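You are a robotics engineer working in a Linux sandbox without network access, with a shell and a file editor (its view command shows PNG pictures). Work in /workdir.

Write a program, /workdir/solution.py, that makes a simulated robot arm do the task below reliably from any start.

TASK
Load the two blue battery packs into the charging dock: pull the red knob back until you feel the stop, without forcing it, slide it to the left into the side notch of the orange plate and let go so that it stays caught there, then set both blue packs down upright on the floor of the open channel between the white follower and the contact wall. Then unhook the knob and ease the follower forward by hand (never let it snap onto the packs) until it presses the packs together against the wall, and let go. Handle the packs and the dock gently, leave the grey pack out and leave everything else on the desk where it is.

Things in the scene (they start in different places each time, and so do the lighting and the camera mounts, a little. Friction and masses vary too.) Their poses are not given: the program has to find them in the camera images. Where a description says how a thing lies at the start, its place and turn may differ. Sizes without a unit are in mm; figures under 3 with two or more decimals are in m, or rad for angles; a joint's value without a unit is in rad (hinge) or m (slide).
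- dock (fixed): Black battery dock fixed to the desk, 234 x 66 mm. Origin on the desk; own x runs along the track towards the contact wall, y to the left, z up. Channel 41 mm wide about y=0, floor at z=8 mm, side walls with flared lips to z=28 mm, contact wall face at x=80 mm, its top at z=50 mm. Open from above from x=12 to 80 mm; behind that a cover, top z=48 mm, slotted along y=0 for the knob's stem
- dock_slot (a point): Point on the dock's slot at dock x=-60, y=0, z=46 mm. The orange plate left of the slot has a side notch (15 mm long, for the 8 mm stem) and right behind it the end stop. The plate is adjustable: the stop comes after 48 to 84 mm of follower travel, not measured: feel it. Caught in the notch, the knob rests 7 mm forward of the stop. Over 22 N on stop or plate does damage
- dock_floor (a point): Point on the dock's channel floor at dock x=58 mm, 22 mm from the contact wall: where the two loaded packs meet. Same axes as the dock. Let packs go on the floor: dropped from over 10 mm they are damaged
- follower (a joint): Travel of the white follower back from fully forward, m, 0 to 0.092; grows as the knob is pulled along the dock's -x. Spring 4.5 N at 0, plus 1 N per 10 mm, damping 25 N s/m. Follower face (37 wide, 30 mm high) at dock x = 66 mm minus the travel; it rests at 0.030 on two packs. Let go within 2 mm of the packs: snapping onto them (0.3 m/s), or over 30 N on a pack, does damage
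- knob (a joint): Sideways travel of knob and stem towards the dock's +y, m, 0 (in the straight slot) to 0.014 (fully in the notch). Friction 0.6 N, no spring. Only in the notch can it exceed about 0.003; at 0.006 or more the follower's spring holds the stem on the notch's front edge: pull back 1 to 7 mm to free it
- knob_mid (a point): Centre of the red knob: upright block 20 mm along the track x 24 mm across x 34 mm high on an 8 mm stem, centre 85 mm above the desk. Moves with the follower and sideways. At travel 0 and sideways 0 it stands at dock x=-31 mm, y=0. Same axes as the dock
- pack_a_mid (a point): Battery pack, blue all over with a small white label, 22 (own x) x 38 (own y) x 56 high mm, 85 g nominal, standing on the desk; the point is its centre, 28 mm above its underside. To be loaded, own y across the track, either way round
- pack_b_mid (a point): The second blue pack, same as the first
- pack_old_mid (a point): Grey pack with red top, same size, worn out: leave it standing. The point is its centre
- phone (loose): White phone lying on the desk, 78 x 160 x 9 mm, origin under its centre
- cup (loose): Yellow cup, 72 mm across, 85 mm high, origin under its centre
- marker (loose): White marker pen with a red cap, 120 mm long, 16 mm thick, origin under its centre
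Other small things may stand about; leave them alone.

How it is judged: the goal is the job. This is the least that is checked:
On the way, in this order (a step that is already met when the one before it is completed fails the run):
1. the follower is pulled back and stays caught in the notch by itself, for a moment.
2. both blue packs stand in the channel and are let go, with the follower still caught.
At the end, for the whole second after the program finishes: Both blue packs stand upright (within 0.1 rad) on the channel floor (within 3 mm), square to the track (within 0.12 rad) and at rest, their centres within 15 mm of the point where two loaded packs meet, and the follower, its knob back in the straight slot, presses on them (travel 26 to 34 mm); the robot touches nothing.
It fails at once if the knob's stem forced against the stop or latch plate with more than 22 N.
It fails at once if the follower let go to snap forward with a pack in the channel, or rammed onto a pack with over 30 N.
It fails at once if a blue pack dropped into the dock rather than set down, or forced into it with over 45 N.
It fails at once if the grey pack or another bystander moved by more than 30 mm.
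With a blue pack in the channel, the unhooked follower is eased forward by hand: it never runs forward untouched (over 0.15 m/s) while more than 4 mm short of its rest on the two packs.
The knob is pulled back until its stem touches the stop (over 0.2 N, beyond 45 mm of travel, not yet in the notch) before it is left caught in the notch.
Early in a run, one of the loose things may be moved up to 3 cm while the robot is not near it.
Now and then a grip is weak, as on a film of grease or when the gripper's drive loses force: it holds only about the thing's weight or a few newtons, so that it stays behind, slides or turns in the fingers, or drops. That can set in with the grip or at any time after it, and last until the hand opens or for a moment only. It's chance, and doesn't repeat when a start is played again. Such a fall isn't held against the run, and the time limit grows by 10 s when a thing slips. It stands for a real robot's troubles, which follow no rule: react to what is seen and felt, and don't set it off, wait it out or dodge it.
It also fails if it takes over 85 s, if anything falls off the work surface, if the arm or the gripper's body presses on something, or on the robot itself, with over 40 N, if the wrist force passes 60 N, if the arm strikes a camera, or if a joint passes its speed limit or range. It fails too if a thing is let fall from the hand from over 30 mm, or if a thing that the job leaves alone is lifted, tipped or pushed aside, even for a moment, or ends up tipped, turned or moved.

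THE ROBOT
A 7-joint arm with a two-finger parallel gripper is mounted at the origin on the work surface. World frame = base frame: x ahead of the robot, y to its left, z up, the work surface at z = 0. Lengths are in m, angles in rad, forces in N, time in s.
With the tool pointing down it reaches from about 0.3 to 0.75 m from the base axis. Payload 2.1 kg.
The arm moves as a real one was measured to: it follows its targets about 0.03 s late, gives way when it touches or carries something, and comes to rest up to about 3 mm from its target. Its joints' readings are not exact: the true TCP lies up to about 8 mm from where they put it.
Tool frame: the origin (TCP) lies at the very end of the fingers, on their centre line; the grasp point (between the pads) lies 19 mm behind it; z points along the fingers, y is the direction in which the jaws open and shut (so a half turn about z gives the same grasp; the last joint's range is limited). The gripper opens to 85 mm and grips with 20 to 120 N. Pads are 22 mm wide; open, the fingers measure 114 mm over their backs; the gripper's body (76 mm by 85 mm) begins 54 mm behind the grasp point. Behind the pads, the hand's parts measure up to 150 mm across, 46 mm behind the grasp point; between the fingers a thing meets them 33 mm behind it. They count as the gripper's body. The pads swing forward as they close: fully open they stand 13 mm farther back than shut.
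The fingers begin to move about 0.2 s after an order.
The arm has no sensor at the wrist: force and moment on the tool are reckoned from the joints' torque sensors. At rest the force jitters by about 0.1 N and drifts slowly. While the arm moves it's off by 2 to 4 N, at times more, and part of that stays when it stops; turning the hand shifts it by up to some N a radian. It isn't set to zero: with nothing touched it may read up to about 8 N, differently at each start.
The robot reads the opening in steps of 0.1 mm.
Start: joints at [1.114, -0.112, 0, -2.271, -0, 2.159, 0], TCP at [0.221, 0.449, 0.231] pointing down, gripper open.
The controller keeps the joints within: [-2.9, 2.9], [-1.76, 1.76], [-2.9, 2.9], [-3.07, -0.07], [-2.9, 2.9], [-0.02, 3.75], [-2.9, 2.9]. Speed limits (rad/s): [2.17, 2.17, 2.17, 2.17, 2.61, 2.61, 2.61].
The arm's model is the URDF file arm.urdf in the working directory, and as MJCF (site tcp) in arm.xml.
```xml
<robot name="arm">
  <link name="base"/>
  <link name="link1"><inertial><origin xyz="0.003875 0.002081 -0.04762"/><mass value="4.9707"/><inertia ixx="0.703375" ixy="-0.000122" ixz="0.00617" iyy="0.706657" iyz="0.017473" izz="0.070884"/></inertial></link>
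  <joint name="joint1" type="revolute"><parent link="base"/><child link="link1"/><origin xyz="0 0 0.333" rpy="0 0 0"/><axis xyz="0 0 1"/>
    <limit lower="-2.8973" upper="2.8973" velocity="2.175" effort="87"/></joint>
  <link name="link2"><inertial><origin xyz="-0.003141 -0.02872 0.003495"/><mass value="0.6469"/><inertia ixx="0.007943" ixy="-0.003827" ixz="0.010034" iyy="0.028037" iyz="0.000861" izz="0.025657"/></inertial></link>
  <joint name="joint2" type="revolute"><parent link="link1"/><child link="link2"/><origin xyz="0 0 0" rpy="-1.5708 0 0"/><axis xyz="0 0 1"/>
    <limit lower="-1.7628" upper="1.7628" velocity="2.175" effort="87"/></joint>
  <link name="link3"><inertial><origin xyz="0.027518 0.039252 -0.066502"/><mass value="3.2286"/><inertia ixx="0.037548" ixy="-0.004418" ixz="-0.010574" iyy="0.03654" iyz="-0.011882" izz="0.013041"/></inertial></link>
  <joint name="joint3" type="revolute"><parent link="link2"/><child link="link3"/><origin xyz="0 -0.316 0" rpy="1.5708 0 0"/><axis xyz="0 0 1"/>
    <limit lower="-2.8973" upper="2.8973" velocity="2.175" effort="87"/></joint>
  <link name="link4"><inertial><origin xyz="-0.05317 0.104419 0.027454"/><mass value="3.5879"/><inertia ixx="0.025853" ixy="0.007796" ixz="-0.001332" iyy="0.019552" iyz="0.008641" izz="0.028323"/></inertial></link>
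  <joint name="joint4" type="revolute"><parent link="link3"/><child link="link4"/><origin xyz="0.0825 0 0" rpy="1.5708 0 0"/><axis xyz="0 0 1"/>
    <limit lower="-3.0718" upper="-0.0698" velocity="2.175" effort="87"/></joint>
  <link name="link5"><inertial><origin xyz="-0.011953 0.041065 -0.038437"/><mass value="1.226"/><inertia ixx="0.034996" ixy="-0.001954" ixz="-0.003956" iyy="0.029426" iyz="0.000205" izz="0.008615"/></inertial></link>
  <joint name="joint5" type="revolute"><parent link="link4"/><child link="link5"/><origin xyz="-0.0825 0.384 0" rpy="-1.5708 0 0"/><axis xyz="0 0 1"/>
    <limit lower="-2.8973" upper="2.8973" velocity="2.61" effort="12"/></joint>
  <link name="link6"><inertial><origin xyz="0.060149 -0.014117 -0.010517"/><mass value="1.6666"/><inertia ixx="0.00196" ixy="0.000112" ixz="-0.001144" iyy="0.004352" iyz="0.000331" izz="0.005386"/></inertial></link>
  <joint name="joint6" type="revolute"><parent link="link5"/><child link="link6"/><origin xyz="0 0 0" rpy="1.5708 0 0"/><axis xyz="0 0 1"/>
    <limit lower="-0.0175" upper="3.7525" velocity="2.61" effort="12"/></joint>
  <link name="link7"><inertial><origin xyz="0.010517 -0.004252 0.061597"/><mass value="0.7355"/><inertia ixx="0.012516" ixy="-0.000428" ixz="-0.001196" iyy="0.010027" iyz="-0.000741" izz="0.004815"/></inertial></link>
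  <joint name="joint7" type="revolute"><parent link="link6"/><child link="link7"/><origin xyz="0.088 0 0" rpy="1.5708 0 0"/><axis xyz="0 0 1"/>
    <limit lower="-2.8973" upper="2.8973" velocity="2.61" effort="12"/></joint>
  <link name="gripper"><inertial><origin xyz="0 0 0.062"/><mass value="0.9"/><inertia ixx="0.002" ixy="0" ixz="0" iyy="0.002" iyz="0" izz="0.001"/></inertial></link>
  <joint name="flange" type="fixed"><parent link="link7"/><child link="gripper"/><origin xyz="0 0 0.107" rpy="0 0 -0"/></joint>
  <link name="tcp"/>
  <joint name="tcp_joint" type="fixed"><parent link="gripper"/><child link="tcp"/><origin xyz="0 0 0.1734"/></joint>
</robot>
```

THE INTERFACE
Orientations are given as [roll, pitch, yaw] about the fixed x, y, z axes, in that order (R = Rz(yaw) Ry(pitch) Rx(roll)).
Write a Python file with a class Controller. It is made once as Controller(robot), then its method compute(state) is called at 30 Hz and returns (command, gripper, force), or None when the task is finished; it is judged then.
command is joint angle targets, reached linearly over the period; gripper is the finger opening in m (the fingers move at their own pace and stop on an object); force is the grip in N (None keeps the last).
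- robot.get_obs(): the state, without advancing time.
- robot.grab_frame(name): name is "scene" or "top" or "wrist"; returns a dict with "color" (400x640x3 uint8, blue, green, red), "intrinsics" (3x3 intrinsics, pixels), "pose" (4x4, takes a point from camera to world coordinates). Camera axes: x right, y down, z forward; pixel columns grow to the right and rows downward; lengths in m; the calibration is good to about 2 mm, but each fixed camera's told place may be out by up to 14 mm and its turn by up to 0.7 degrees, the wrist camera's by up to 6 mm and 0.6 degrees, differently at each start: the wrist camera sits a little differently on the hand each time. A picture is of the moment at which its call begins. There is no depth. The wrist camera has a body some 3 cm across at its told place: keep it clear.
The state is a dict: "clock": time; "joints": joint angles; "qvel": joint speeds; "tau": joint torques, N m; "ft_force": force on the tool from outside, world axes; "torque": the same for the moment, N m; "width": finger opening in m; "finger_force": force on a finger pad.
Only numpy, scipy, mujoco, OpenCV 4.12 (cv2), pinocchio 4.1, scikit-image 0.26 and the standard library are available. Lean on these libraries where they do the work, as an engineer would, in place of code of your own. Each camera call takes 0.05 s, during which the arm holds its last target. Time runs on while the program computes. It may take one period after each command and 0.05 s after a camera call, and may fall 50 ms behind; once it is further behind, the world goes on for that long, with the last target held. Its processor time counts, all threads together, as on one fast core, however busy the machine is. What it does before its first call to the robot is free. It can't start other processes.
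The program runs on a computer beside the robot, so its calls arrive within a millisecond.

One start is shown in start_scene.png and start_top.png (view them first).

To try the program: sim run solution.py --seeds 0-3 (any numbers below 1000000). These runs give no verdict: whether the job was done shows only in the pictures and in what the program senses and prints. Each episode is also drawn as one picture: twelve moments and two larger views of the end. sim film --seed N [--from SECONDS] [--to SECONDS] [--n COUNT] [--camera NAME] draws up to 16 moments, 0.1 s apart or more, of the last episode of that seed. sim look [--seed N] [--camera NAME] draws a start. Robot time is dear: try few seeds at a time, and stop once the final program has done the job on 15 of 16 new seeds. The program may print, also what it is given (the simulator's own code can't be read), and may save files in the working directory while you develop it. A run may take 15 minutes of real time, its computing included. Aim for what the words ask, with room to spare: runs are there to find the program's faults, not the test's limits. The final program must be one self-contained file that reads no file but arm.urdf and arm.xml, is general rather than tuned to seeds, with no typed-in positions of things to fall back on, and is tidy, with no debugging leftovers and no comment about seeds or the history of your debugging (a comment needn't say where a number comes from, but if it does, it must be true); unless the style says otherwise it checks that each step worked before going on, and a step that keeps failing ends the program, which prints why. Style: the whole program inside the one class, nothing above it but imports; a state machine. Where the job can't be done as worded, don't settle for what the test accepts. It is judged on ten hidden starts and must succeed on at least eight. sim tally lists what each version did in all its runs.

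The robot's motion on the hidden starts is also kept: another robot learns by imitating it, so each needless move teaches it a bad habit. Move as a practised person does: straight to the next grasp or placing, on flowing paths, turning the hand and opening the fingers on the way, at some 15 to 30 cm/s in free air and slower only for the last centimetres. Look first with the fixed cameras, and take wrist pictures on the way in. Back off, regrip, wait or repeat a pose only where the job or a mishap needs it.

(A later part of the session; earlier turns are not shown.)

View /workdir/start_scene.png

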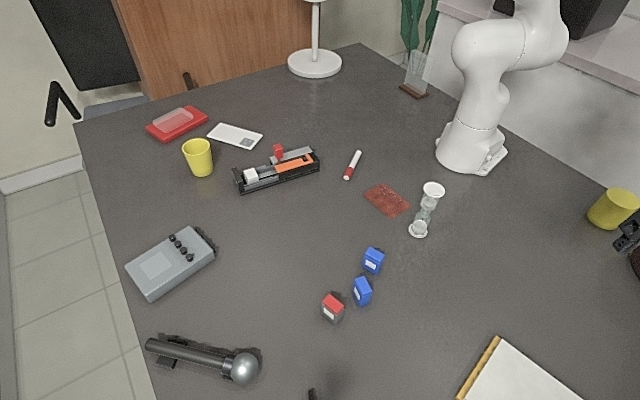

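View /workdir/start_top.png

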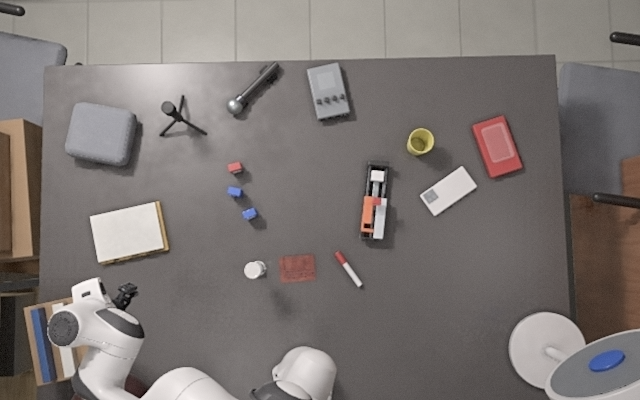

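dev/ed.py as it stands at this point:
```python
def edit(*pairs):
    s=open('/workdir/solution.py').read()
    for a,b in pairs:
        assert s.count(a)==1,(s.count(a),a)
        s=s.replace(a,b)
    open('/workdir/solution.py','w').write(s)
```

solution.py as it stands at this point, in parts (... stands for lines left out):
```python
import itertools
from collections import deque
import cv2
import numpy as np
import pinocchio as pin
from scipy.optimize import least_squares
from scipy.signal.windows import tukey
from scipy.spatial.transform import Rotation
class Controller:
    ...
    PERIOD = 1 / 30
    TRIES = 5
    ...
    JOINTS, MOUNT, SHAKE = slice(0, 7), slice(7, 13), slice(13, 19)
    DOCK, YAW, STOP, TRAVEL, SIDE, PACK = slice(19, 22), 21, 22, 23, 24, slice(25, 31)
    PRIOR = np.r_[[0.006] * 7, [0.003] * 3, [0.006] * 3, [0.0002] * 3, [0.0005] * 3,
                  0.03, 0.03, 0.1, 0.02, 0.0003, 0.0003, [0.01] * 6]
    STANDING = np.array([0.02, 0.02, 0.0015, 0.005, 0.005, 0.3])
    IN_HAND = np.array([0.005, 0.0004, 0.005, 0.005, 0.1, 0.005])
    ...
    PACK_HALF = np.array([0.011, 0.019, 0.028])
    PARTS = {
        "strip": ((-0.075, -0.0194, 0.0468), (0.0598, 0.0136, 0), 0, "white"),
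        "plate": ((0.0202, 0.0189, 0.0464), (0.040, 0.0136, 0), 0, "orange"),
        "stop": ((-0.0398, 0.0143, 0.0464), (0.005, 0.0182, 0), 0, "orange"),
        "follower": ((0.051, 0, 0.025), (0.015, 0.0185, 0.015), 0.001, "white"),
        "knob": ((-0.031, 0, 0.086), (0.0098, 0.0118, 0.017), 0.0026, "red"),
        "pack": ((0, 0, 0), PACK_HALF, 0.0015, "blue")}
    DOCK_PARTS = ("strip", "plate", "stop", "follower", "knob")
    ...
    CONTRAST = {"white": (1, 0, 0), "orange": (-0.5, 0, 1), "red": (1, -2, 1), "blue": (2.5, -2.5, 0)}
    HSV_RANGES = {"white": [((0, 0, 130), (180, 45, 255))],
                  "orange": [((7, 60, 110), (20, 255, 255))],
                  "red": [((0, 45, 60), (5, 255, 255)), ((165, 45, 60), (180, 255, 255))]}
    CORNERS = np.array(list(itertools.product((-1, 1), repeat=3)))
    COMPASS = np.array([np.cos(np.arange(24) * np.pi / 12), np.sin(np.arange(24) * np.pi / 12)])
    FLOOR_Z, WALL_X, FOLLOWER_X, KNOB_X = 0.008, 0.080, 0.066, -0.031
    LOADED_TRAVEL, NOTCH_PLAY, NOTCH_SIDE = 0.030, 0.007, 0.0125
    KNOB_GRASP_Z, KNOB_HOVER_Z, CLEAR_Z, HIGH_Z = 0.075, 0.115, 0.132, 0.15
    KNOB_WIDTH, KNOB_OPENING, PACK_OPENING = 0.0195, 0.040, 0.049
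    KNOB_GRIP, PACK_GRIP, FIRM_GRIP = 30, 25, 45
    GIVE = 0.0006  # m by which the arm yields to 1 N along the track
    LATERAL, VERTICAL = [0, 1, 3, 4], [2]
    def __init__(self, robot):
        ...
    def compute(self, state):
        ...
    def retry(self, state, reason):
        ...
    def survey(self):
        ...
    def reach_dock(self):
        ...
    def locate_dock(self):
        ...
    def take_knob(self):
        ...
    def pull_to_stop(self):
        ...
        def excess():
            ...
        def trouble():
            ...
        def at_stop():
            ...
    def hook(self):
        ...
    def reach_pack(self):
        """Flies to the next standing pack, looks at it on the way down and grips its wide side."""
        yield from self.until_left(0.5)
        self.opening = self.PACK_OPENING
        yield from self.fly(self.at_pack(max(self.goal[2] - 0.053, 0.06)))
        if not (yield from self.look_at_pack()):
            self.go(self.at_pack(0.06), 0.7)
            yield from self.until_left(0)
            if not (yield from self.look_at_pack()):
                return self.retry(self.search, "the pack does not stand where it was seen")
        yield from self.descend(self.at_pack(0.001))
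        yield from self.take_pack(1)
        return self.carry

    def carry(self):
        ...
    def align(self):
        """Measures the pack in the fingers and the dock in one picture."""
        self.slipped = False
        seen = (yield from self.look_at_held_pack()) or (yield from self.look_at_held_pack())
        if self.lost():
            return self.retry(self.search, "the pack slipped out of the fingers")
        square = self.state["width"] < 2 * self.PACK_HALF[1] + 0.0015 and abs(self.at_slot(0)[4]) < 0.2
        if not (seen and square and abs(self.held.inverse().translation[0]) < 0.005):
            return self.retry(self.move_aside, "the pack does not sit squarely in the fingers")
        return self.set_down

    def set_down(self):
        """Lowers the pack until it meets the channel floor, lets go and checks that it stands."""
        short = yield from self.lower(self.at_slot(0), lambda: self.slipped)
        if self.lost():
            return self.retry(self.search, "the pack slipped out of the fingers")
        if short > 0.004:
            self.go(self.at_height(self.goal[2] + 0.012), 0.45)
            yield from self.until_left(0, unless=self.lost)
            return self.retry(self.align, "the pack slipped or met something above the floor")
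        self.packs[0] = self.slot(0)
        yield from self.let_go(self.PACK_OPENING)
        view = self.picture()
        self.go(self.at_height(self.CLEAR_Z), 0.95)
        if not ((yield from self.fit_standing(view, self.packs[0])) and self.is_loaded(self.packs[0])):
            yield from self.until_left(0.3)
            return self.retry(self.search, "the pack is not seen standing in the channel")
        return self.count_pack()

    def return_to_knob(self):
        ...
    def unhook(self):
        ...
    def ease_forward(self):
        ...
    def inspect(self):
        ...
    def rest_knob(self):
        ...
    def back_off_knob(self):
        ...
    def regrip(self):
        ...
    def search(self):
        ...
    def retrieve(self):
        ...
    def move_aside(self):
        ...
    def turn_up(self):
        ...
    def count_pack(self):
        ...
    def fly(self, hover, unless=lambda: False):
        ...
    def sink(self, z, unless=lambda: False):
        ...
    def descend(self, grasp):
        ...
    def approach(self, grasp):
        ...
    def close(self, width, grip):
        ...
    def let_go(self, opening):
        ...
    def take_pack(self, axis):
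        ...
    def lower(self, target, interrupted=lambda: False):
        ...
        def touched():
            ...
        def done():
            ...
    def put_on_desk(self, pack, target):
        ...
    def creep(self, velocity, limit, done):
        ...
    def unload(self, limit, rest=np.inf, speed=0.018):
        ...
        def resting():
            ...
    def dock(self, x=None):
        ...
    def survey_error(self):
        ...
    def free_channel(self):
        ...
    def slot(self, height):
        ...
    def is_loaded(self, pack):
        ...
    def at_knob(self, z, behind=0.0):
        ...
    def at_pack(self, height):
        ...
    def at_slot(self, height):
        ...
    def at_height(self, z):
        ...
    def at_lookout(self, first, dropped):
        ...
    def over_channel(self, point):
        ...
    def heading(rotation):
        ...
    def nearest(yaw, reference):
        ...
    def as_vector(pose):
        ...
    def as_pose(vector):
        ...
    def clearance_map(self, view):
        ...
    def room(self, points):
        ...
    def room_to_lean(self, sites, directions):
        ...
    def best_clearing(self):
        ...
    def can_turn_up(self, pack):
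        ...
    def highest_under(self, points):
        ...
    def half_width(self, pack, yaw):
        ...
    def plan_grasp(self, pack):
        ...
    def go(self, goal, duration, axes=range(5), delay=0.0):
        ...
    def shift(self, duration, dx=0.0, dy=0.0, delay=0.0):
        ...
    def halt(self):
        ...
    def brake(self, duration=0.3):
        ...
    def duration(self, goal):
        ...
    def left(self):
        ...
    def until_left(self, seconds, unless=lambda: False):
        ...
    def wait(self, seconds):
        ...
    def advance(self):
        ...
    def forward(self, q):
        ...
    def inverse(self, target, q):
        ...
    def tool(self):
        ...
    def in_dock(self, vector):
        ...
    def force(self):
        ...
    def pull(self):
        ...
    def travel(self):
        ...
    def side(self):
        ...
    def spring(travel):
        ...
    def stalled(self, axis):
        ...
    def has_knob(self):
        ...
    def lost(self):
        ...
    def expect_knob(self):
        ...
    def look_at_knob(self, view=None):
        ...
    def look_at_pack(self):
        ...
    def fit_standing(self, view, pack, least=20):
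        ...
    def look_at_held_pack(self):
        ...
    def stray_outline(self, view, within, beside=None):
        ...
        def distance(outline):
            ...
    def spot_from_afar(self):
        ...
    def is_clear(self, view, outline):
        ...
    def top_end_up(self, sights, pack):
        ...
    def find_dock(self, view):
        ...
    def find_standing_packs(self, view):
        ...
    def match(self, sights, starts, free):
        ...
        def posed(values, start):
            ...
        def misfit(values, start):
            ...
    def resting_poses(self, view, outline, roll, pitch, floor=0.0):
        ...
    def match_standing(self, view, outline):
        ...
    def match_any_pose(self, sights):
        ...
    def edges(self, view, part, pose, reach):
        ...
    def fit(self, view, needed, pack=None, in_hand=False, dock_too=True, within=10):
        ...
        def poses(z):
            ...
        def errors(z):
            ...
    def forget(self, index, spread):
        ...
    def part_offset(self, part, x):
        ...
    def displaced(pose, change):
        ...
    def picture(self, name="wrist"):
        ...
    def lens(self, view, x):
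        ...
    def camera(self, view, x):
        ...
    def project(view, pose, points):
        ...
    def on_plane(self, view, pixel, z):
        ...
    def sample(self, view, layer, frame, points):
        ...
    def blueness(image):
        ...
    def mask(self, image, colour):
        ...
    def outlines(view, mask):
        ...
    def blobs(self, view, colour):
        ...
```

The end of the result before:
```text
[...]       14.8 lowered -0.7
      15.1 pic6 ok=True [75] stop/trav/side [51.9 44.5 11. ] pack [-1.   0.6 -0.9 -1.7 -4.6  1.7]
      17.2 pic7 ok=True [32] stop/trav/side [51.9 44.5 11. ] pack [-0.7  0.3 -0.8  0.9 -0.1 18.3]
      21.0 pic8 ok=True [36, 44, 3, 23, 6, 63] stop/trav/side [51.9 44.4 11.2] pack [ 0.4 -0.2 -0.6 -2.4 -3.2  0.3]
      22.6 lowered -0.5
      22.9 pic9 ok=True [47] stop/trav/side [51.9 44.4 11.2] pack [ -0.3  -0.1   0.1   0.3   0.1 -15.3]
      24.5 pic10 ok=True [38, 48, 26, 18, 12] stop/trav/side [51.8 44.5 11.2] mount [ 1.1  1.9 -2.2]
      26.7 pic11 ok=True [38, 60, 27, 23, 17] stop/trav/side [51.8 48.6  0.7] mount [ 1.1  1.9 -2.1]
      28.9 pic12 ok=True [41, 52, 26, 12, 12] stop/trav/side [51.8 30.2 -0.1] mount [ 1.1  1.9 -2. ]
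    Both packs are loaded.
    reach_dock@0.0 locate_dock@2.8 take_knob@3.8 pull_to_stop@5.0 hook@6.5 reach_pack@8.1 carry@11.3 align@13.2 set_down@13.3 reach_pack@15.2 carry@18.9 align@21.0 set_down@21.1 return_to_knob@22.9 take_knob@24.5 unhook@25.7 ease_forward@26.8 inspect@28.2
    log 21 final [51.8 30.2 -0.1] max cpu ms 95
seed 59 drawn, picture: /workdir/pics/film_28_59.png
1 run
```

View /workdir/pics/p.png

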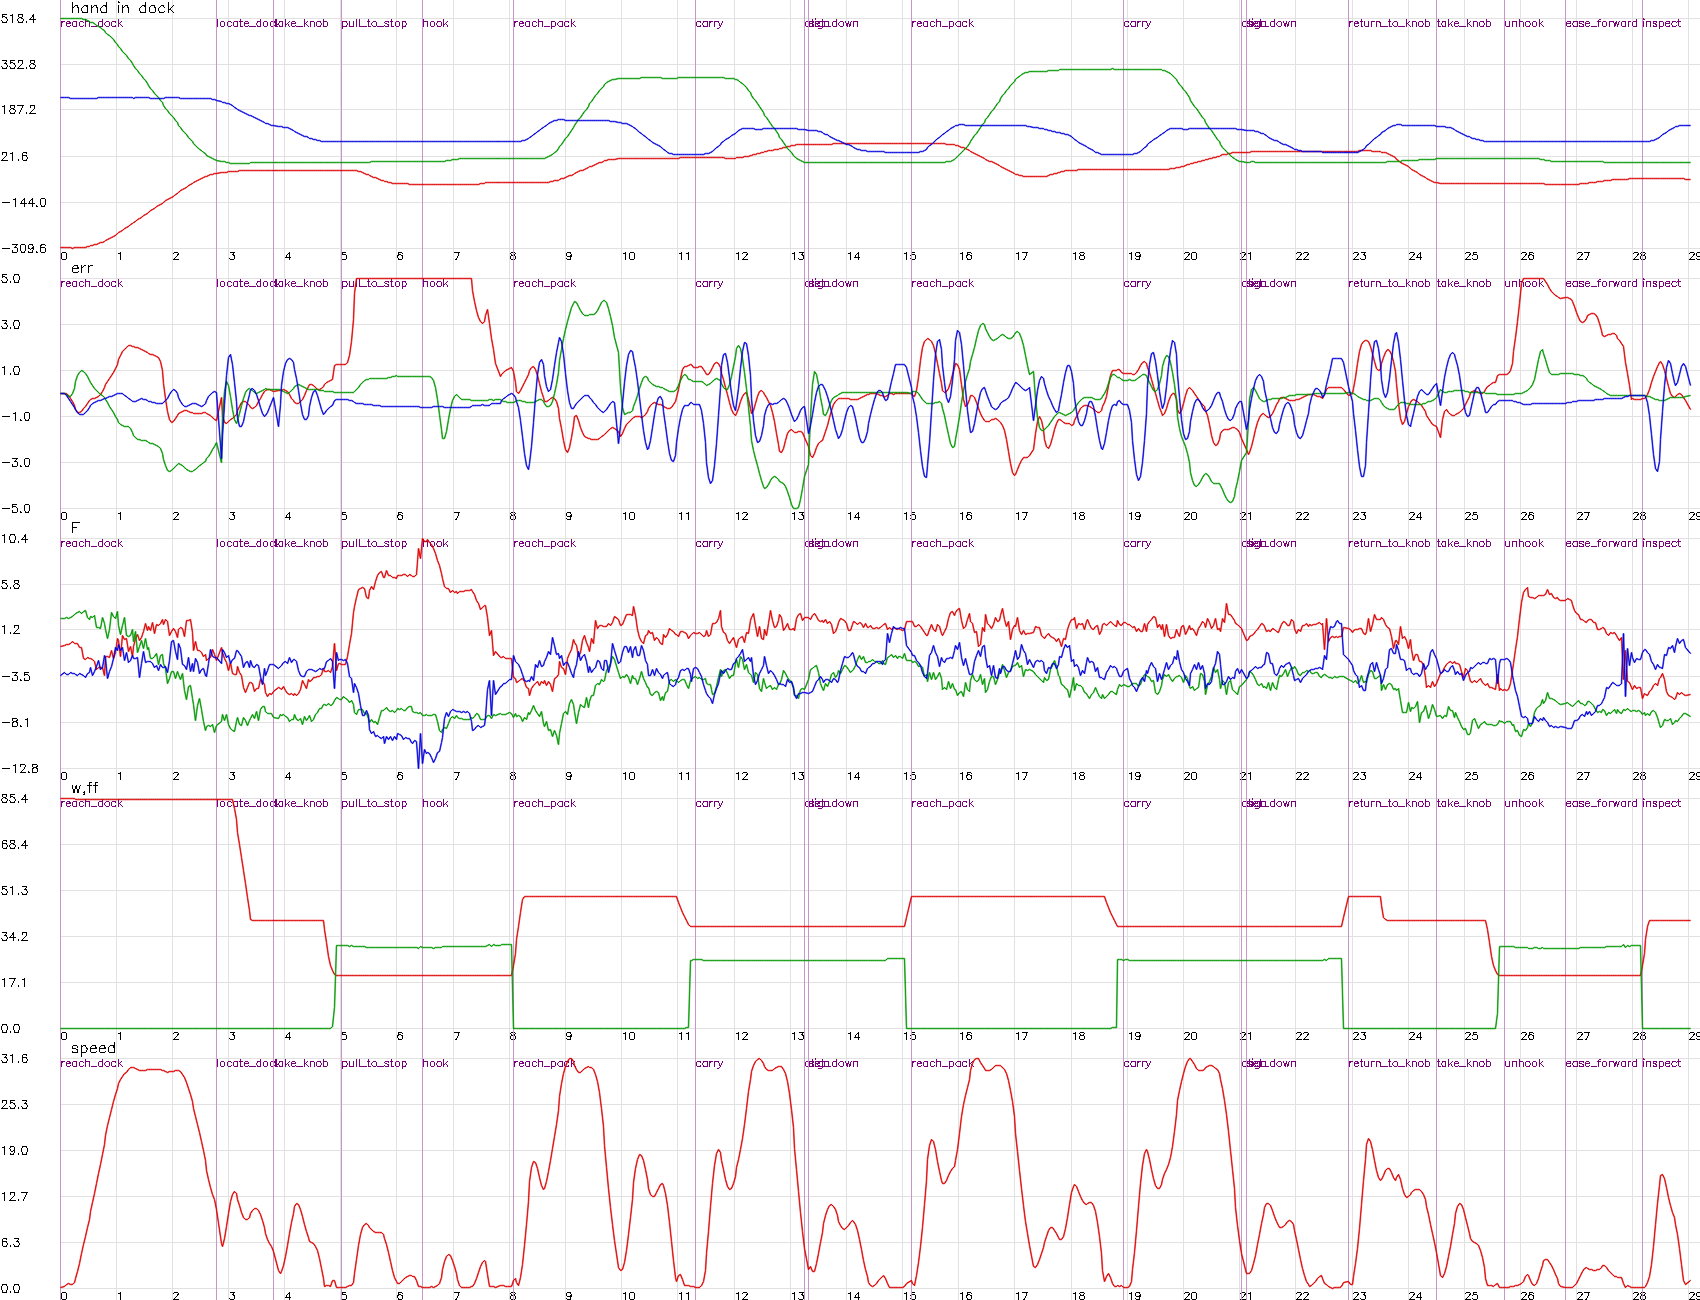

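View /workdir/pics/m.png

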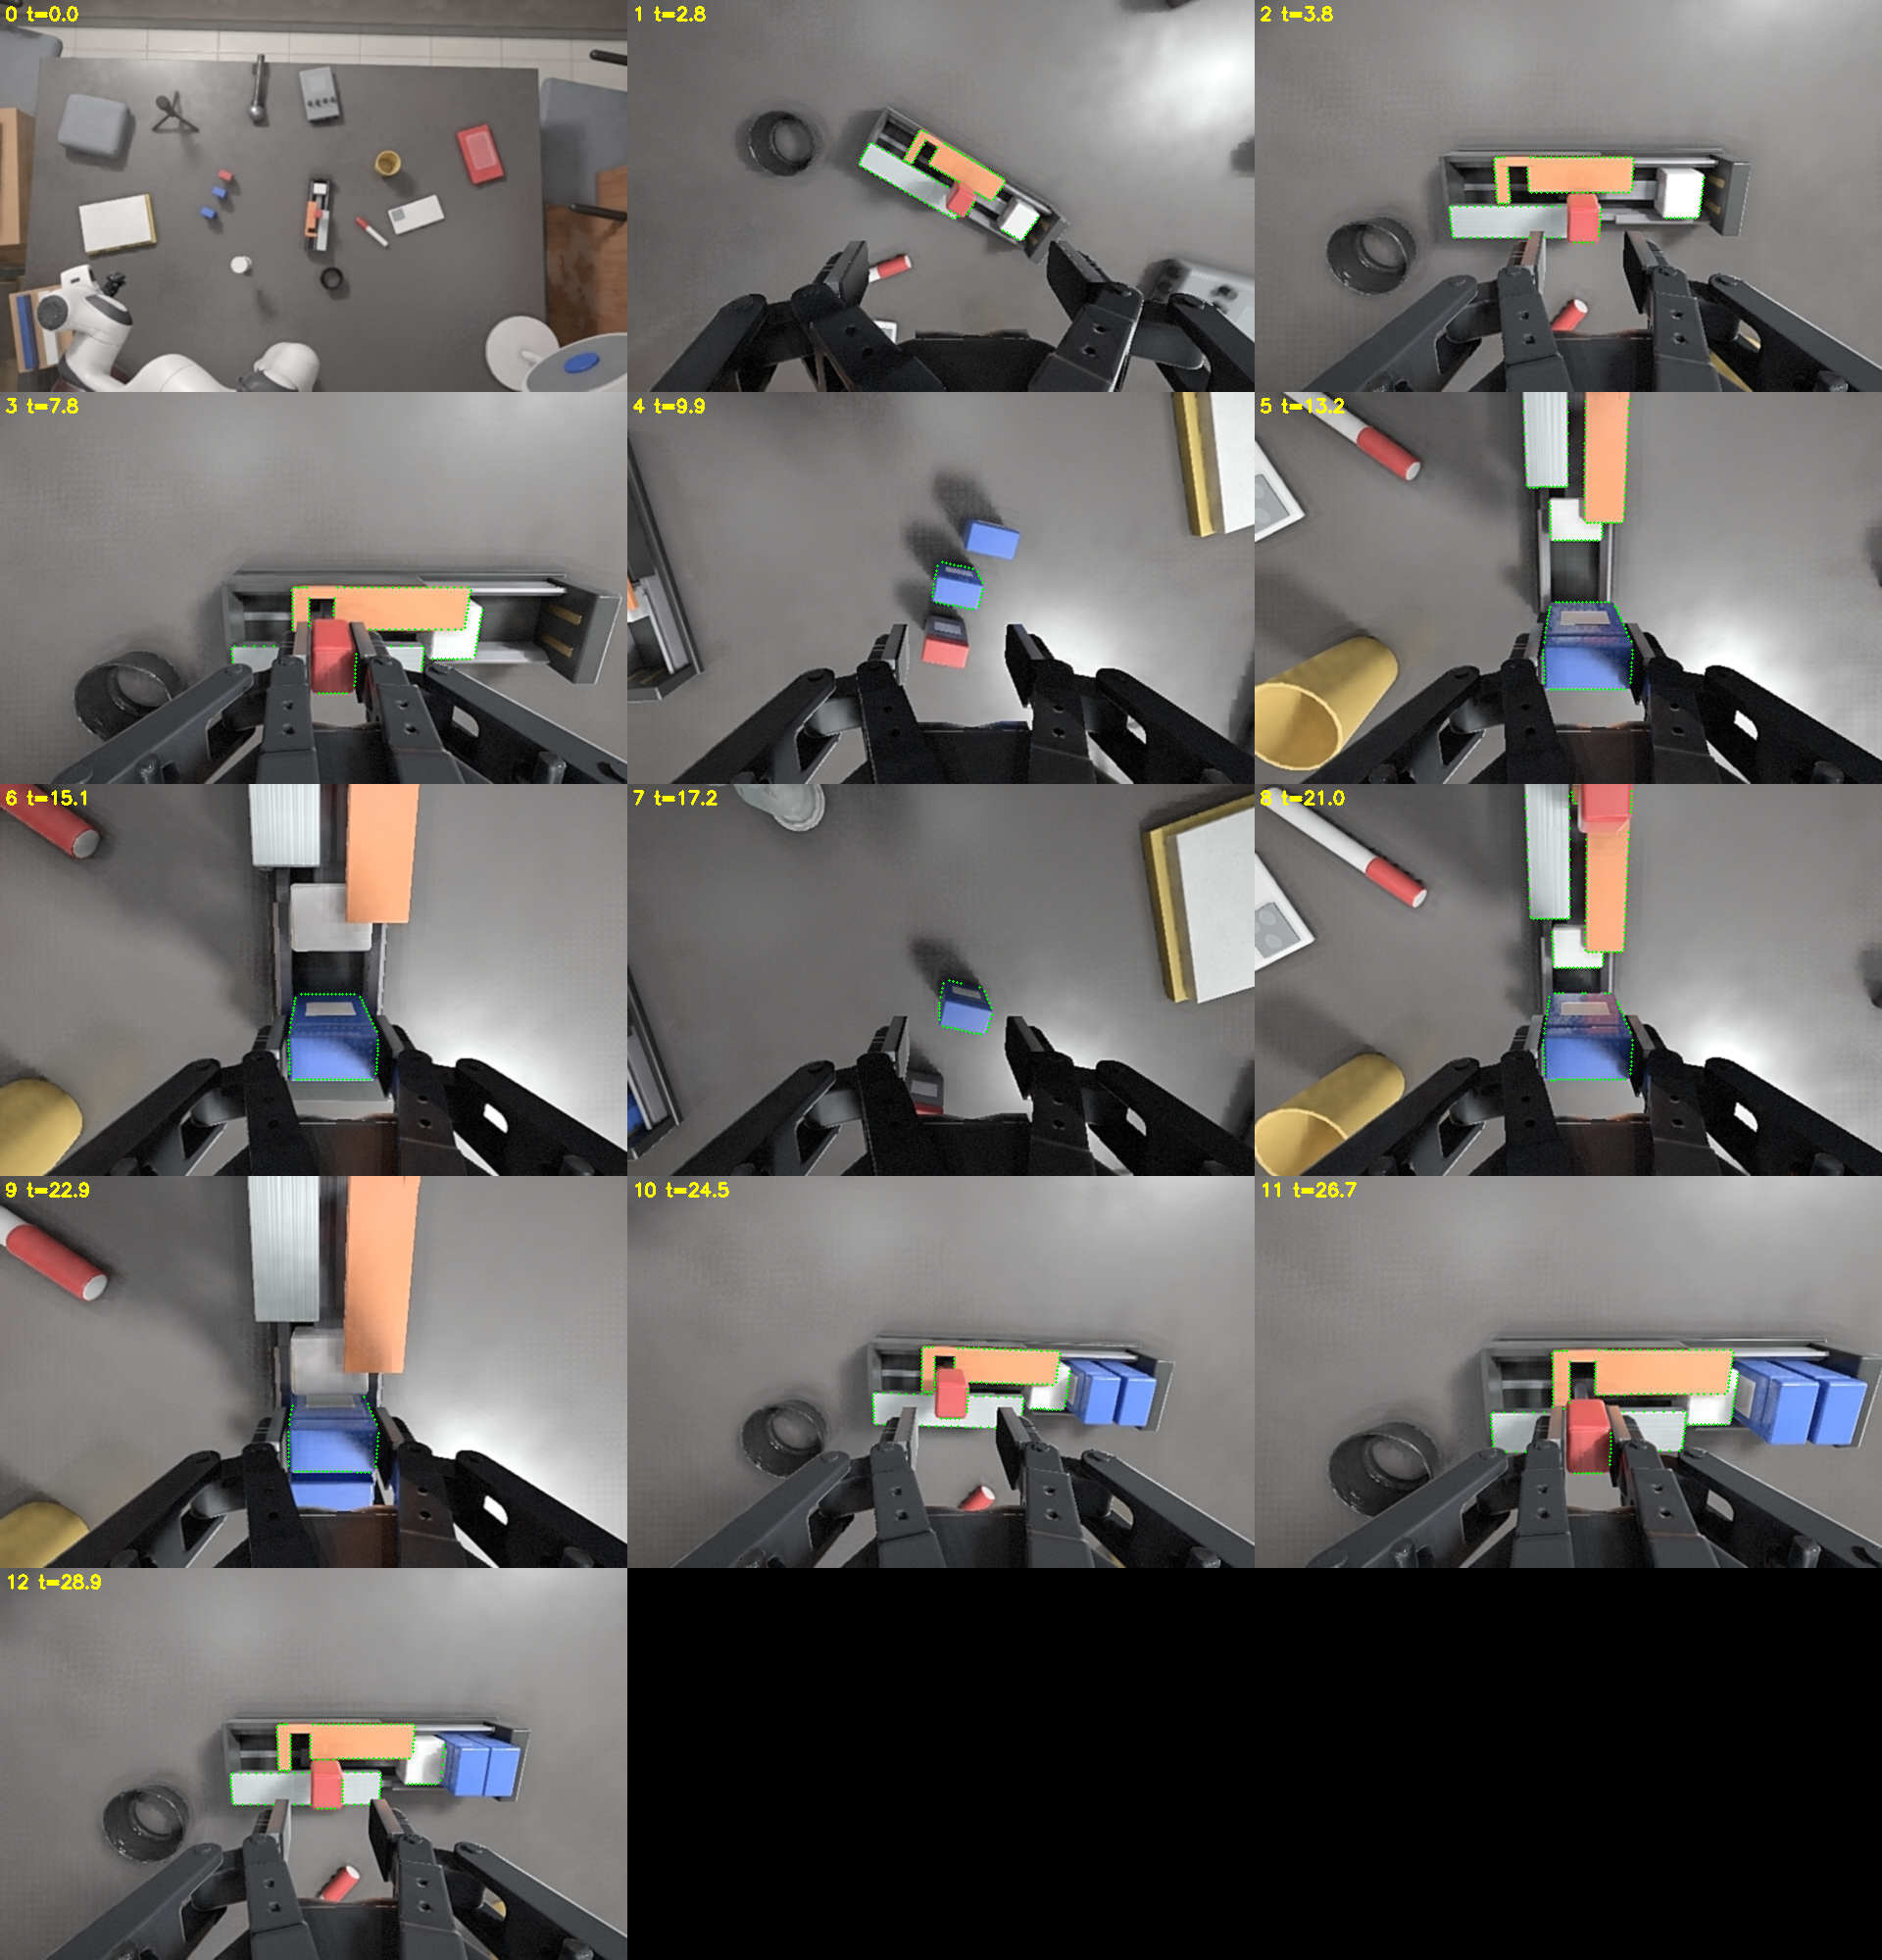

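```bash
cd /workdir; python - <<'E'
import sys; sys.path.insert(0,'dev')
from ed import edit
edit(('''        seen = (yield from self.look_at_held_pack()) or (yield from self.look_at_held_pack())
''','''        flush = self.state["width"] < 2 * self.PACK_HALF[1] + 0.0015
        seen = flush and ((yield from self.look_at_held_pack()) or (yield from self.look_at_held_pack()))
'''),
('''        square = self.state["width"] < 2 * self.PACK_HALF[1] + 0.0015 and abs(self.at_slot(0)[4]) < 0.2
        if not (seen and square and abs(self.held.inverse().translation[0]) < 0.005):
''','''        if not (seen and abs(self.at_slot(0)[4]) < 0.2 and abs(self.held.inverse().translation[0]) < 0.005):
'''),
('''            self.go(self.at_pack(0.06), 0.7)
            yield from self.until_left(0)
''','''            overhead = self.at_pack(self.CLEAR_Z - self.PACK_HALF[2])
            overhead[:2] += 0.06 * np.cos(overhead[3]), 0.06 * np.sin(overhead[3])
            self.go(overhead, 0.8)
            yield from self.until_left(0)
'''),
('''            self.go(self.at_height(self.goal[2] + 0.012), 0.45)
            yield from self.until_left(0, unless=self.lost)
''','''            self.go(self.at_height(self.goal[2] + 0.012), 0.45)
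            yield from self.until_left(0, unless=self.lost)
'''))
E
python -m pyflakes solution.py 2>&1 | head; awk 'length>120{print FNR": "length}' solution.py; sed -n 1,470p solution.py
```

```text
import itertools
from collections import deque

import cv2
import numpy as np
import pinocchio as pin
from scipy.optimize import least_squares
from scipy.signal.windows import tukey
from scipy.spatial.transform import Rotation


class Controller:
    """Loads the two blue battery packs into the spring-loaded charging dock.

    Each state is a generator that yields once per control period and returns the next state
    (None ends the program). Without mishaps they run in this order:

        survey, reach_dock, locate_dock, take_knob, pull_to_stop, hook,
        (reach_pack, carry, align, set_down) for each pack,
        return_to_knob, take_knob, unhook, ease_forward, inspect

    The knob is gripped along the track, so that a finger and not friction holds the spring.
    The hand's path is a sum of smooth, overlapping moves of (x, y, z, yaw, pitch).
    """

    PERIOD = 1 / 30
    TRIES = 5

    # Layout of the estimate x that every wrist picture refines, and its spread at the start.
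    JOINTS, MOUNT, SHAKE = slice(0, 7), slice(7, 13), slice(13, 19)
    DOCK, YAW, STOP, TRAVEL, SIDE, PACK = slice(19, 22), 21, 22, 23, 24, slice(25, 31)
    PRIOR = np.r_[[0.006] * 7, [0.003] * 3, [0.006] * 3, [0.0002] * 3, [0.0005] * 3,
                  0.03, 0.03, 0.1, 0.02, 0.0003, 0.0003, [0.01] * 6]
    STANDING = np.array([0.02, 0.02, 0.0015, 0.005, 0.005, 0.3])
    IN_HAND = np.array([0.005, 0.0004, 0.005, 0.005, 0.1, 0.005])

    # Visible boxes at zero travel: centre, half size, edge radius, colour.
    PACK_HALF = np.array([0.011, 0.019, 0.028])
    PARTS = {
        "strip": ((-0.075, -0.0194, 0.0468), (0.0598, 0.0136, 0), 0, "white"),
        "plate": ((0.0202, 0.0189, 0.0464), (0.040, 0.0136, 0), 0, "orange"),
        "stop": ((-0.0398, 0.0143, 0.0464), (0.005, 0.0182, 0), 0, "orange"),
        "follower": ((0.051, 0, 0.025), (0.015, 0.0185, 0.015), 0.001, "white"),
        "knob": ((-0.031, 0, 0.086), (0.0098, 0.0118, 0.017), 0.0026, "red"),
        "pack": ((0, 0, 0), PACK_HALF, 0.0015, "blue")}
    DOCK_PARTS = ("strip", "plate", "stop", "follower", "knob")
    # Blue, green and red weights of the signal that falls at the edge of each colour.
    CONTRAST = {"white": (1, 0, 0), "orange": (-0.5, 0, 1), "red": (1, -2, 1), "blue": (2.5, -2.5, 0)}
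    HSV_RANGES = {"white": [((0, 0, 130), (180, 45, 255))],
                  "orange": [((7, 60, 110), (20, 255, 255))],
                  "red": [((0, 45, 60), (5, 255, 255)), ((165, 45, 60), (180, 255, 255))]}
    CORNERS = np.array(list(itertools.product((-1, 1), repeat=3)))
    COMPASS = np.array([np.cos(np.arange(24) * np.pi / 12), np.sin(np.arange(24) * np.pi / 12)])

    FLOOR_Z, WALL_X, FOLLOWER_X, KNOB_X = 0.008, 0.080, 0.066, -0.031
    LOADED_TRAVEL, NOTCH_PLAY, NOTCH_SIDE = 0.030, 0.007, 0.0125
    KNOB_GRASP_Z, KNOB_HOVER_Z, CLEAR_Z, HIGH_Z = 0.075, 0.115, 0.132, 0.15
    KNOB_WIDTH, KNOB_OPENING, PACK_OPENING = 0.0195, 0.040, 0.049
    KNOB_GRIP, PACK_GRIP, FIRM_GRIP = 30, 25, 45
    GIVE = 0.0006  # m by which the arm yields to 1 N along the track
    LATERAL, VERTICAL = [0, 1, 3, 4], [2]

    def __init__(self, robot):
        self.robot = robot
        self.model = pin.buildModelFromUrdf("arm.urdf")
        self.data = self.model.createData()
        self.tcp = self.model.getFrameId("tcp")
        self.profile = np.cumsum(tukey(401, 0.75))
        self.profile /= self.profile[-1]

        self.x, self.covariance = np.zeros(len(self.PRIOR)), np.diag(self.PRIOR ** 2)
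        self.overview = self.first_sight = None
        self.packs, self.loaded, self.held = [], [], None

        self.state = self.q = self.goal = self.pose = None
        self.moves, self.time, self.joint_offsets = [], 0.0, np.zeros(7)
        self.forces, self.trail, self.commanded = deque(maxlen=2), deque(maxlen=4), deque(maxlen=2)
        self.trim, self.trimming = np.zeros(5), True
        self.opening, self.grip, self.squeeze, self.slipped = 0.085, self.PACK_GRIP, 0.0, False
        self.tare = self.anchor = None

        self.attempts = {}
        self.step = self.survey()

    def compute(self, state):
        self.state = state
        self.forces.append(np.array(state["ft_force"]))
        self.trail.append(self.as_vector(self.tool()))
        if self.q is None:
            self.q = np.array(state["joints"])
            self.goal = self.pose = self.trail[-1]
        if state["finger_force"] < 0.8 * self.squeeze:
            self.grip, self.squeeze, self.slipped = self.FIRM_GRIP, 0.0, True
        while True:
            try:
                next(self.step)
                return self.advance(), self.opening, self.grip
            except StopIteration as finished:
                if finished.value is None:
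                    return None
                self.step = finished.value()

    def retry(self, state, reason):
        """The state in which to mend a failed step, or None once it has failed too often."""
        self.attempts[reason] = self.attempts.get(reason, 0) + 1
        if self.attempts[reason] >= self.TRIES:
            print(f"Giving up: {reason}.")
            return None
        print(f"Trying again: {reason}.")
        return state

    # ------------------------------------------------------------------ states: the job

    def survey(self):
        """Finds the dock and the packs roughly with the fixed cameras."""
        self.overview = self.picture("top")
        found = self.find_dock(self.overview)
        self.packs = self.find_standing_packs(self.overview)
        if not found or len(self.packs) != 2:
            view = self.picture("scene")
            found = found or self.find_dock(view)
            if len(self.packs) != 2:
                self.packs = self.find_standing_packs(view)
        if not found or len(self.packs) != 2:
            yield from self.wait(0.3)
            return self.retry(self.survey, "the dock and two blue packs are not all in view")
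        self.first_sight = (self.dock().translation.copy(), [pack.translation.copy() for pack in self.packs])
        return self.reach_dock

    def reach_dock(self):
        """Flies to the knob. The hand's turn between the next two pictures reveals the camera mount."""
        hover = self.at_knob(self.CLEAR_Z)
        duration = self.duration(hover)
        self.go(hover, duration, axes=[0, 1])
        self.go(hover, duration + 0.3, axes=[3, 4], delay=0.3)
        self.go(hover, 1.5, axes=self.VERTICAL, delay=duration - 0.8)
        yield from self.wait(duration - 0.45)
        return self.locate_dock

    def locate_dock(self):
        view = self.picture()
        self.find_dock(view)
        if not (yield from self.fit(view, {"strip": 20, "plate": 20})):
            yield from self.wait(0.4)
            return self.retry(self.locate_dock, "the wrist camera does not find the dock")
        self.go(self.at_knob(self.CLEAR_Z), 0.8)
        self.opening = self.KNOB_OPENING
        self.packs = [pin.SE3(pack.rotation, pack.translation + self.survey_error()) for pack in self.packs]
        yield from self.sink(self.KNOB_HOVER_Z)
        return self.take_knob

    def take_knob(self):
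        """Grips the knob from above and picks the step that its position calls for."""
        if not (yield from self.look_at_knob()):
            yield from self.wait(0.3)
            return self.retry(self.take_knob, "the knob is not seen clearly")
        # A little behind centre, so that the first finger to touch does not press the stem on the plate.
        yield from self.descend(self.at_knob(self.KNOB_GRASP_Z, behind=0.001))
        yield from self.close(self.KNOB_WIDTH, self.KNOB_GRIP)
        self.trimming = False
        self.anchor = self.in_dock(self.trail[-1]) + (self.x[self.TRAVEL], -self.x[self.SIDE], 0)
        if not self.has_knob():
            return self.retry(self.back_off_knob, "the fingers did not close on the knob")
        if self.x[self.SIDE] > 0.004:
            return self.hook if self.packs else self.unhook
        return self.pull_to_stop if self.packs else self.ease_forward

    def pull_to_stop(self):
        """Pulls briskly to just short of where the stop was seen, then feels for it."""
        stop = self.x[self.STOP]

        def excess():
            return self.pull() - self.spring(self.travel())

        def trouble():
            return excess() > 11 or not self.has_knob()

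        def at_stop():
            return self.stalled(0) and self.travel() > stop - 0.0015 and excess() > 1

        distance = stop - self.travel() + self.GIVE * self.spring(stop) - 0.010
        if distance > 0:
            self.shift(0.5 + 9 * distance, dx=-distance)
        yield from self.until_left(0.35, unless=trouble)
        felt = yield from self.creep((-0.015, 0, 0), 0.025, lambda: trouble() or at_stop())
        if not (felt and self.has_knob() and abs(self.travel() - stop) < 0.004):
            return self.retry(self.rest_knob, "the knob did not reach the stop")
        return self.hook

    def hook(self):
        """Slides the knob into the notch and lets go once the notch has taken the spring's pull."""
        if self.pull() > self.spring(self.travel()):
            self.shift(0.3, dx=0.003)
        self.shift(0.6, dy=self.NOTCH_SIDE - self.side(), delay=0.1)
        yield from self.until_left(0.05)
        if self.pull() > 6:
            self.shift(0.55, dx=0.006)
        yield from self.until_left(0.35)
        resting = yield from self.unload(0.016, self.x[self.STOP] - self.NOTCH_PLAY)
        self.expect_knob()
        seen = yield from self.look_at_knob()
        if not (resting and seen and self.x[self.SIDE] > 0.007):
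            return self.retry(self.rest_knob, "the knob is not caught in the notch")
        yield from self.let_go(self.PACK_OPENING)
        self.go(self.at_height(self.HIGH_Z), 0.85)
        self.packs.sort(key=lambda pack: np.linalg.norm(pack.translation[:2] - self.goal[:2]))
        return self.reach_pack

    def reach_pack(self):
        """Flies to the next standing pack, looks at it on the way down and grips its wide side."""
        yield from self.until_left(0.5)
        self.opening = self.PACK_OPENING
        yield from self.fly(self.at_pack(max(self.goal[2] - 0.053, 0.06)))
        if not (yield from self.look_at_pack()):
            overhead = self.at_pack(self.CLEAR_Z - self.PACK_HALF[2])
            overhead[:2] += 0.06 * np.cos(overhead[3]), 0.06 * np.sin(overhead[3])
            self.go(overhead, 0.8)
            yield from self.until_left(0)
            if not (yield from self.look_at_pack()):
                return self.retry(self.search, "the pack does not stand where it was seen")
        yield from self.descend(self.at_pack(0.001))
        yield from self.take_pack(1)
        return self.carry

    def carry(self):
        """Lifts the pack over the other packs, and over the knob if that is in the way, to its slot."""
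        path = np.linspace(self.goal[:2], self.at_slot(0)[:2], 30)
        height = 0.115 if np.linalg.norm(path - self.at_knob(0)[:2], axis=1).min() < 0.065 else 0.084
        self.go(self.at_slot(height), 0.95, axes=self.VERTICAL)
        yield from self.until_left(0.5, unless=self.lost)
        from_desk = self.packs[0].translation[2] < self.PACK_HALF[2] + 0.004
        if from_desk and (self.lost() or self.state["finger_force"] < 0.4 * self.PACK_GRIP):
            return self.retry(self.regrip, "the grip is too weak to lift the pack")
        if not self.lost():
            yield from self.fly(self.at_slot(max(height - 0.025, 0.068)), unless=self.lost)
        if self.lost():
            return self.retry(self.search, "the pack slipped out of the fingers")
        return self.align

    def align(self):
        """Measures the pack in the fingers and the dock in one picture."""
        self.slipped = False
        flush = self.state["width"] < 2 * self.PACK_HALF[1] + 0.0015
        seen = flush and ((yield from self.look_at_held_pack()) or (yield from self.look_at_held_pack()))
        if self.lost():
            return self.retry(self.search, "the pack slipped out of the fingers")
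        if not (seen and abs(self.at_slot(0)[4]) < 0.2 and abs(self.held.inverse().translation[0]) < 0.005):
            return self.retry(self.move_aside, "the pack does not sit squarely in the fingers")
        return self.set_down

    def set_down(self):
        """Lowers the pack until it meets the channel floor, lets go and checks that it stands."""
        short = yield from self.lower(self.at_slot(0), lambda: self.slipped)
        if self.lost():
            return self.retry(self.search, "the pack slipped out of the fingers")
        if short > 0.004:
            self.go(self.at_height(self.goal[2] + 0.012), 0.45)
            yield from self.until_left(0, unless=self.lost)
            return self.retry(self.align, "the pack slipped or met something above the floor")
        self.packs[0] = self.slot(0)
        yield from self.let_go(self.PACK_OPENING)
        view = self.picture()
        self.go(self.at_height(self.CLEAR_Z), 0.95)
        if not ((yield from self.fit_standing(view, self.packs[0])) and self.is_loaded(self.packs[0])):
            yield from self.until_left(0.3)
            return self.retry(self.search, "the pack is not seen standing in the channel")
        return self.count_pack()

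    def return_to_knob(self):
        yield from self.until_left(0.55)
        self.opening = self.KNOB_OPENING
        yield from self.fly(self.at_knob(self.KNOB_HOVER_Z))
        return self.take_knob

    def unhook(self):
        """Pulls the stem off the notch's front edge and slides it into the straight slot."""
        free = self.x[self.STOP] - self.NOTCH_PLAY + 0.001
        self.shift(0.4, dx=-0.005)
        yield from self.until_left(0.25)
        yield from self.creep((-0.015, 0, 0), 0.012, lambda: self.travel() > free or not self.has_knob())
        self.shift(0.6, dy=-self.side())
        yield from self.until_left(0)
        self.expect_knob()
        if not ((yield from self.look_at_knob()) and self.x[self.SIDE] < 0.003):
            return self.retry(self.rest_knob, "the knob did not come out of the notch")
        return self.ease_forward

    def ease_forward(self):
        """Goes forward with the knob until the packs have taken the spring's pull, then lets go."""
        distance = self.travel() - self.LOADED_TRAVEL - 0.006
        if distance > 0:
            self.shift(0.6 + 18 * distance, dx=distance)
        yield from self.until_left(0.35, unless=lambda: self.pull() < -4)
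        if not (yield from self.unload(0.03, self.LOADED_TRAVEL)):
            return self.retry(self.ease_forward, "the follower does not come to rest")
        self.expect_knob()
        yield from self.let_go(self.KNOB_OPENING)
        self.go(self.at_height(self.CLEAR_Z), 0.75)
        return self.inspect

    def inspect(self):
        yield from self.until_left(0)
        view = self.picture()
        if not (yield from self.look_at_knob(view)):
            return self.retry(self.inspect, "the knob is not seen clearly")
        if abs(self.x[self.TRAVEL] - self.LOADED_TRAVEL) > 0.003 or self.x[self.SIDE] > 0.003:
            return self.retry(self.take_knob, "the follower does not rest on two packs")
        tops = np.array(list(itertools.product(self.WALL_X - np.array([0.007, 0.015, 0.029, 0.037]),
                                               (-0.013, 0, 0.013), (self.FLOOR_Z + 2 * self.PACK_HALF[2],))))
        if self.sample(view, self.mask(view["image"], "blue"), self.dock(), tops).mean() < 180:
            print("Giving up: the follower is closed, but two upright packs are not seen in the channel.")
        else:
            print("Both packs are loaded.")
        return None

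    # ------------------------------------------------------------------ states: after a mishap

    def rest_knob(self):
        """Eases the knob forward until something holds it, so that it is safe to let go."""
        yield from self.unload(0.14, speed=0.025)
        self.expect_knob()
        return self.back_off_knob

    def back_off_knob(self):
        yield from self.let_go(self.KNOB_OPENING)
        self.go(self.at_height(self.CLEAR_Z), 0.7)
        yield from self.until_left(0)
        return self.take_knob

    def regrip(self):
        """Takes a fresh grip on a pack that has stayed behind or hangs loosely in the fingers."""
        grasp = self.at_height(self.packs[0].translation[2] + 0.001)
        self.brake()
        yield from self.until_left(0, unless=self.lost)
        if not self.lost():
            yield from self.lower(grasp)
        lost = self.lost()
        yield from self.let_go(self.PACK_OPENING)
        if lost:
            return self.reach_pack
        yield from self.descend(grasp)
        yield from self.take_pack(1)
        return self.carry

    def search(self):
        """Finds a pack that has gone astray, however it lies, and decides how to get it back."""
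        dropped = self.held is not None
        self.brake()
        if dropped:
            self.packs[0] = pin.SE3(self.dock().rotation, np.r_[self.pose[:2], 0.02])
        self.opening, self.squeeze, self.held = max(self.opening, self.PACK_OPENING), 0.0, None
        self.go(self.at_height(self.HIGH_Z + 0.01), 1.0)
        sights = []
        for look in range(4):
            yield from self.until_left(0.4)
            self.opening = 0.085
            lookout = self.at_lookout(first=look == 0, dropped=dropped)
            self.go(lookout, self.duration(lookout) + 0.1)
            yield from self.until_left(0)
            yield from self.wait(0.2)
            view = self.picture()
            outline, pack = self.stray_outline(view, 0.3), None
            if outline is None:
                self.spot_from_afar()
                continue
            if self.is_clear(view, outline):
                sights.append((view, outline))
                pack, resting = yield from self.match_any_pose(sights[-2:])
            if pack is None:
                self.packs[0].translation = self.on_plane(view, outline.mean(axis=0), 0.02)
                continue
            as_put_down = not dropped and abs(pack.rotation[2, 2]) < 0.1
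            pack, labelled = self.top_end_up(sights, pack)
            self.packs[0] = pack
            if self.is_loaded(pack):
                return self.count_pack()
            if len(sights) > 1 or (resting and (labelled or as_put_down)):
                if resting and pack.rotation[2, 2] < 0.9 and self.can_turn_up(pack):
                    return self.retry(self.turn_up, "the pack has fallen over")
                return self.retry(self.retrieve, "the pack is not in its place")
        return self.retry(self.search, "the stray pack cannot be made out")

    def retrieve(self):
        """Grips the stray pack from above, wherever the fingers find room beside it."""
        grasp, axis = self.plan_grasp(self.packs[0])
        if grasp is None:
            return self.retry(self.search, "the pack lies where the fingers cannot reach it")
        yield from self.approach(grasp)
        yield from self.take_pack(axis)
        return self.carry if axis == 1 and self.held.rotation[2, 2] < -0.985 else self.move_aside

    def move_aside(self):
        """Puts the held pack down on its lowest face, on a clear stretch of the desk."""
        pitches = np.linspace(-np.pi / 4, np.pi / 4, 91)
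        turns = [self.as_pose(np.r_[0, 0, 0, 0, pitch]).rotation @ self.held.rotation for pitch in pitches]
        level = int(np.argmax([np.abs(turn[2]).max() for turn in turns]))
        turn, (site, direction, _) = turns[level], self.best_clearing()
        yaw = self.nearest(direction - self.heading(turn), np.arctan2(site[1], site[0]))
        pack = pin.SE3(pin.rpy.rpyToMatrix(0, 0, yaw) @ turn, np.r_[site[:2], np.abs(turn[2]) @ self.PACK_HALF])
        target = self.as_vector(pack * self.held.inverse())
        self.go(self.at_height(self.HIGH_Z + 0.03), 1.0)
        yield from self.until_left(0.4, unless=self.lost)
        if not self.lost():
            self.go(target, self.duration(target), axes=self.LATERAL)
            yield from self.until_left(0.3, unless=self.lost)
        return (yield from self.put_on_desk(pack, target))

    def turn_up(self):
        """Gives the pack a quarter turn towards upright: grips it leaning one way, sets it down leaning the other."""
        pack = self.packs[0]
        yaw = self.heading(pack.rotation)
        azimuth = np.arctan2(pack.translation[1], pack.translation[0])
        yaw = azimuth + (yaw - azimuth + np.pi) % (2 * np.pi) - np.pi
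        along, across, _ = pin.rpy.rpyToMatrix(0, 0, yaw).T
        axis = int(np.abs(across @ pack.rotation).argmax())
        grasp = np.r_[(pack.translation + 0.004 * along)[:2], max(pack.translation[2], 0.0135), yaw, np.pi / 4]
        yield from self.approach(grasp)
        yield from self.take_pack(axis)
        turn = pin.exp3(-np.pi / 2 * across) @ pack.rotation
        turned = pin.SE3(turn, np.r_[pack.translation[:2], np.abs(turn[2]) @ self.PACK_HALF])
        target = self.as_vector(turned * self.held.inverse())
        self.go(self.at_height(0.05), 0.8)
        self.go(target, self.duration(target), axes=self.LATERAL, delay=0.3)
        yield from self.until_left(0.2, unless=self.lost)
        return (yield from self.put_on_desk(turned, target))

    # ------------------------------------------------------------------ steps shared by the states

    def count_pack(self):
        self.loaded.append(self.packs.pop(0))
        self.attempts.clear()
        return self.reach_pack if self.packs else self.return_to_knob

    def fly(self, hover, unless=lambda: False):
        """Crosses to a hover pose at the present height and curves down into it."""
        self.go(hover, self.duration(np.r_[hover[:2], self.goal[2], hover[3:]]), axes=self.LATERAL)
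        yield from self.sink(hover[2], unless)

    def sink(self, z, unless=lambda: False):
        """Blends the end of the moves under way into a gentle descent; returns when slow enough for a picture."""
        self.go(self.at_height(z), 0.85, delay=max(0, self.left() - 0.45))
        yield from self.until_left(0.57, unless)

    def descend(self, grasp):
        """Goes down around a thing, centring on it before the fingers are beside it."""
        aside = np.linalg.norm((grasp - self.goal)[:2]) + 0.02 * abs(grasp[3] - self.goal[3])
        centring = max(0.4, 4 * np.sqrt(aside))
        self.go(grasp, centring, axes=self.LATERAL)
        yield from self.wait(centring - 0.4)
        self.go(grasp, self.duration(grasp) + 0.4, axes=self.VERTICAL)
        yield from self.until_left(0.27)

    def approach(self, grasp):
        self.opening = min(2 * self.half_width(self.packs[0], grasp[3]) + 0.014, 0.085)
        yield from self.fly(np.r_[grasp[:2], self.CLEAR_Z, grasp[3:]])
        yield from self.descend(grasp)

    def close(self, width, grip):
        """Shuts the fingers, slowly over the last millimetres, and zeroes the force just before they touch."""
        self.grip = grip
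        for opening in np.linspace(width + 0.008, width - 0.003, 8):
            self.opening = opening
            yield
        self.opening, self.tare = 0.0, self.force()
        for tick in range(30):
            before = self.state["width"]
            yield
            if tick > 6 and abs(self.state["width"] - before) < 0.0003:
                break
        self.squeeze, self.slipped = min(self.state["finger_force"], grip), False
```

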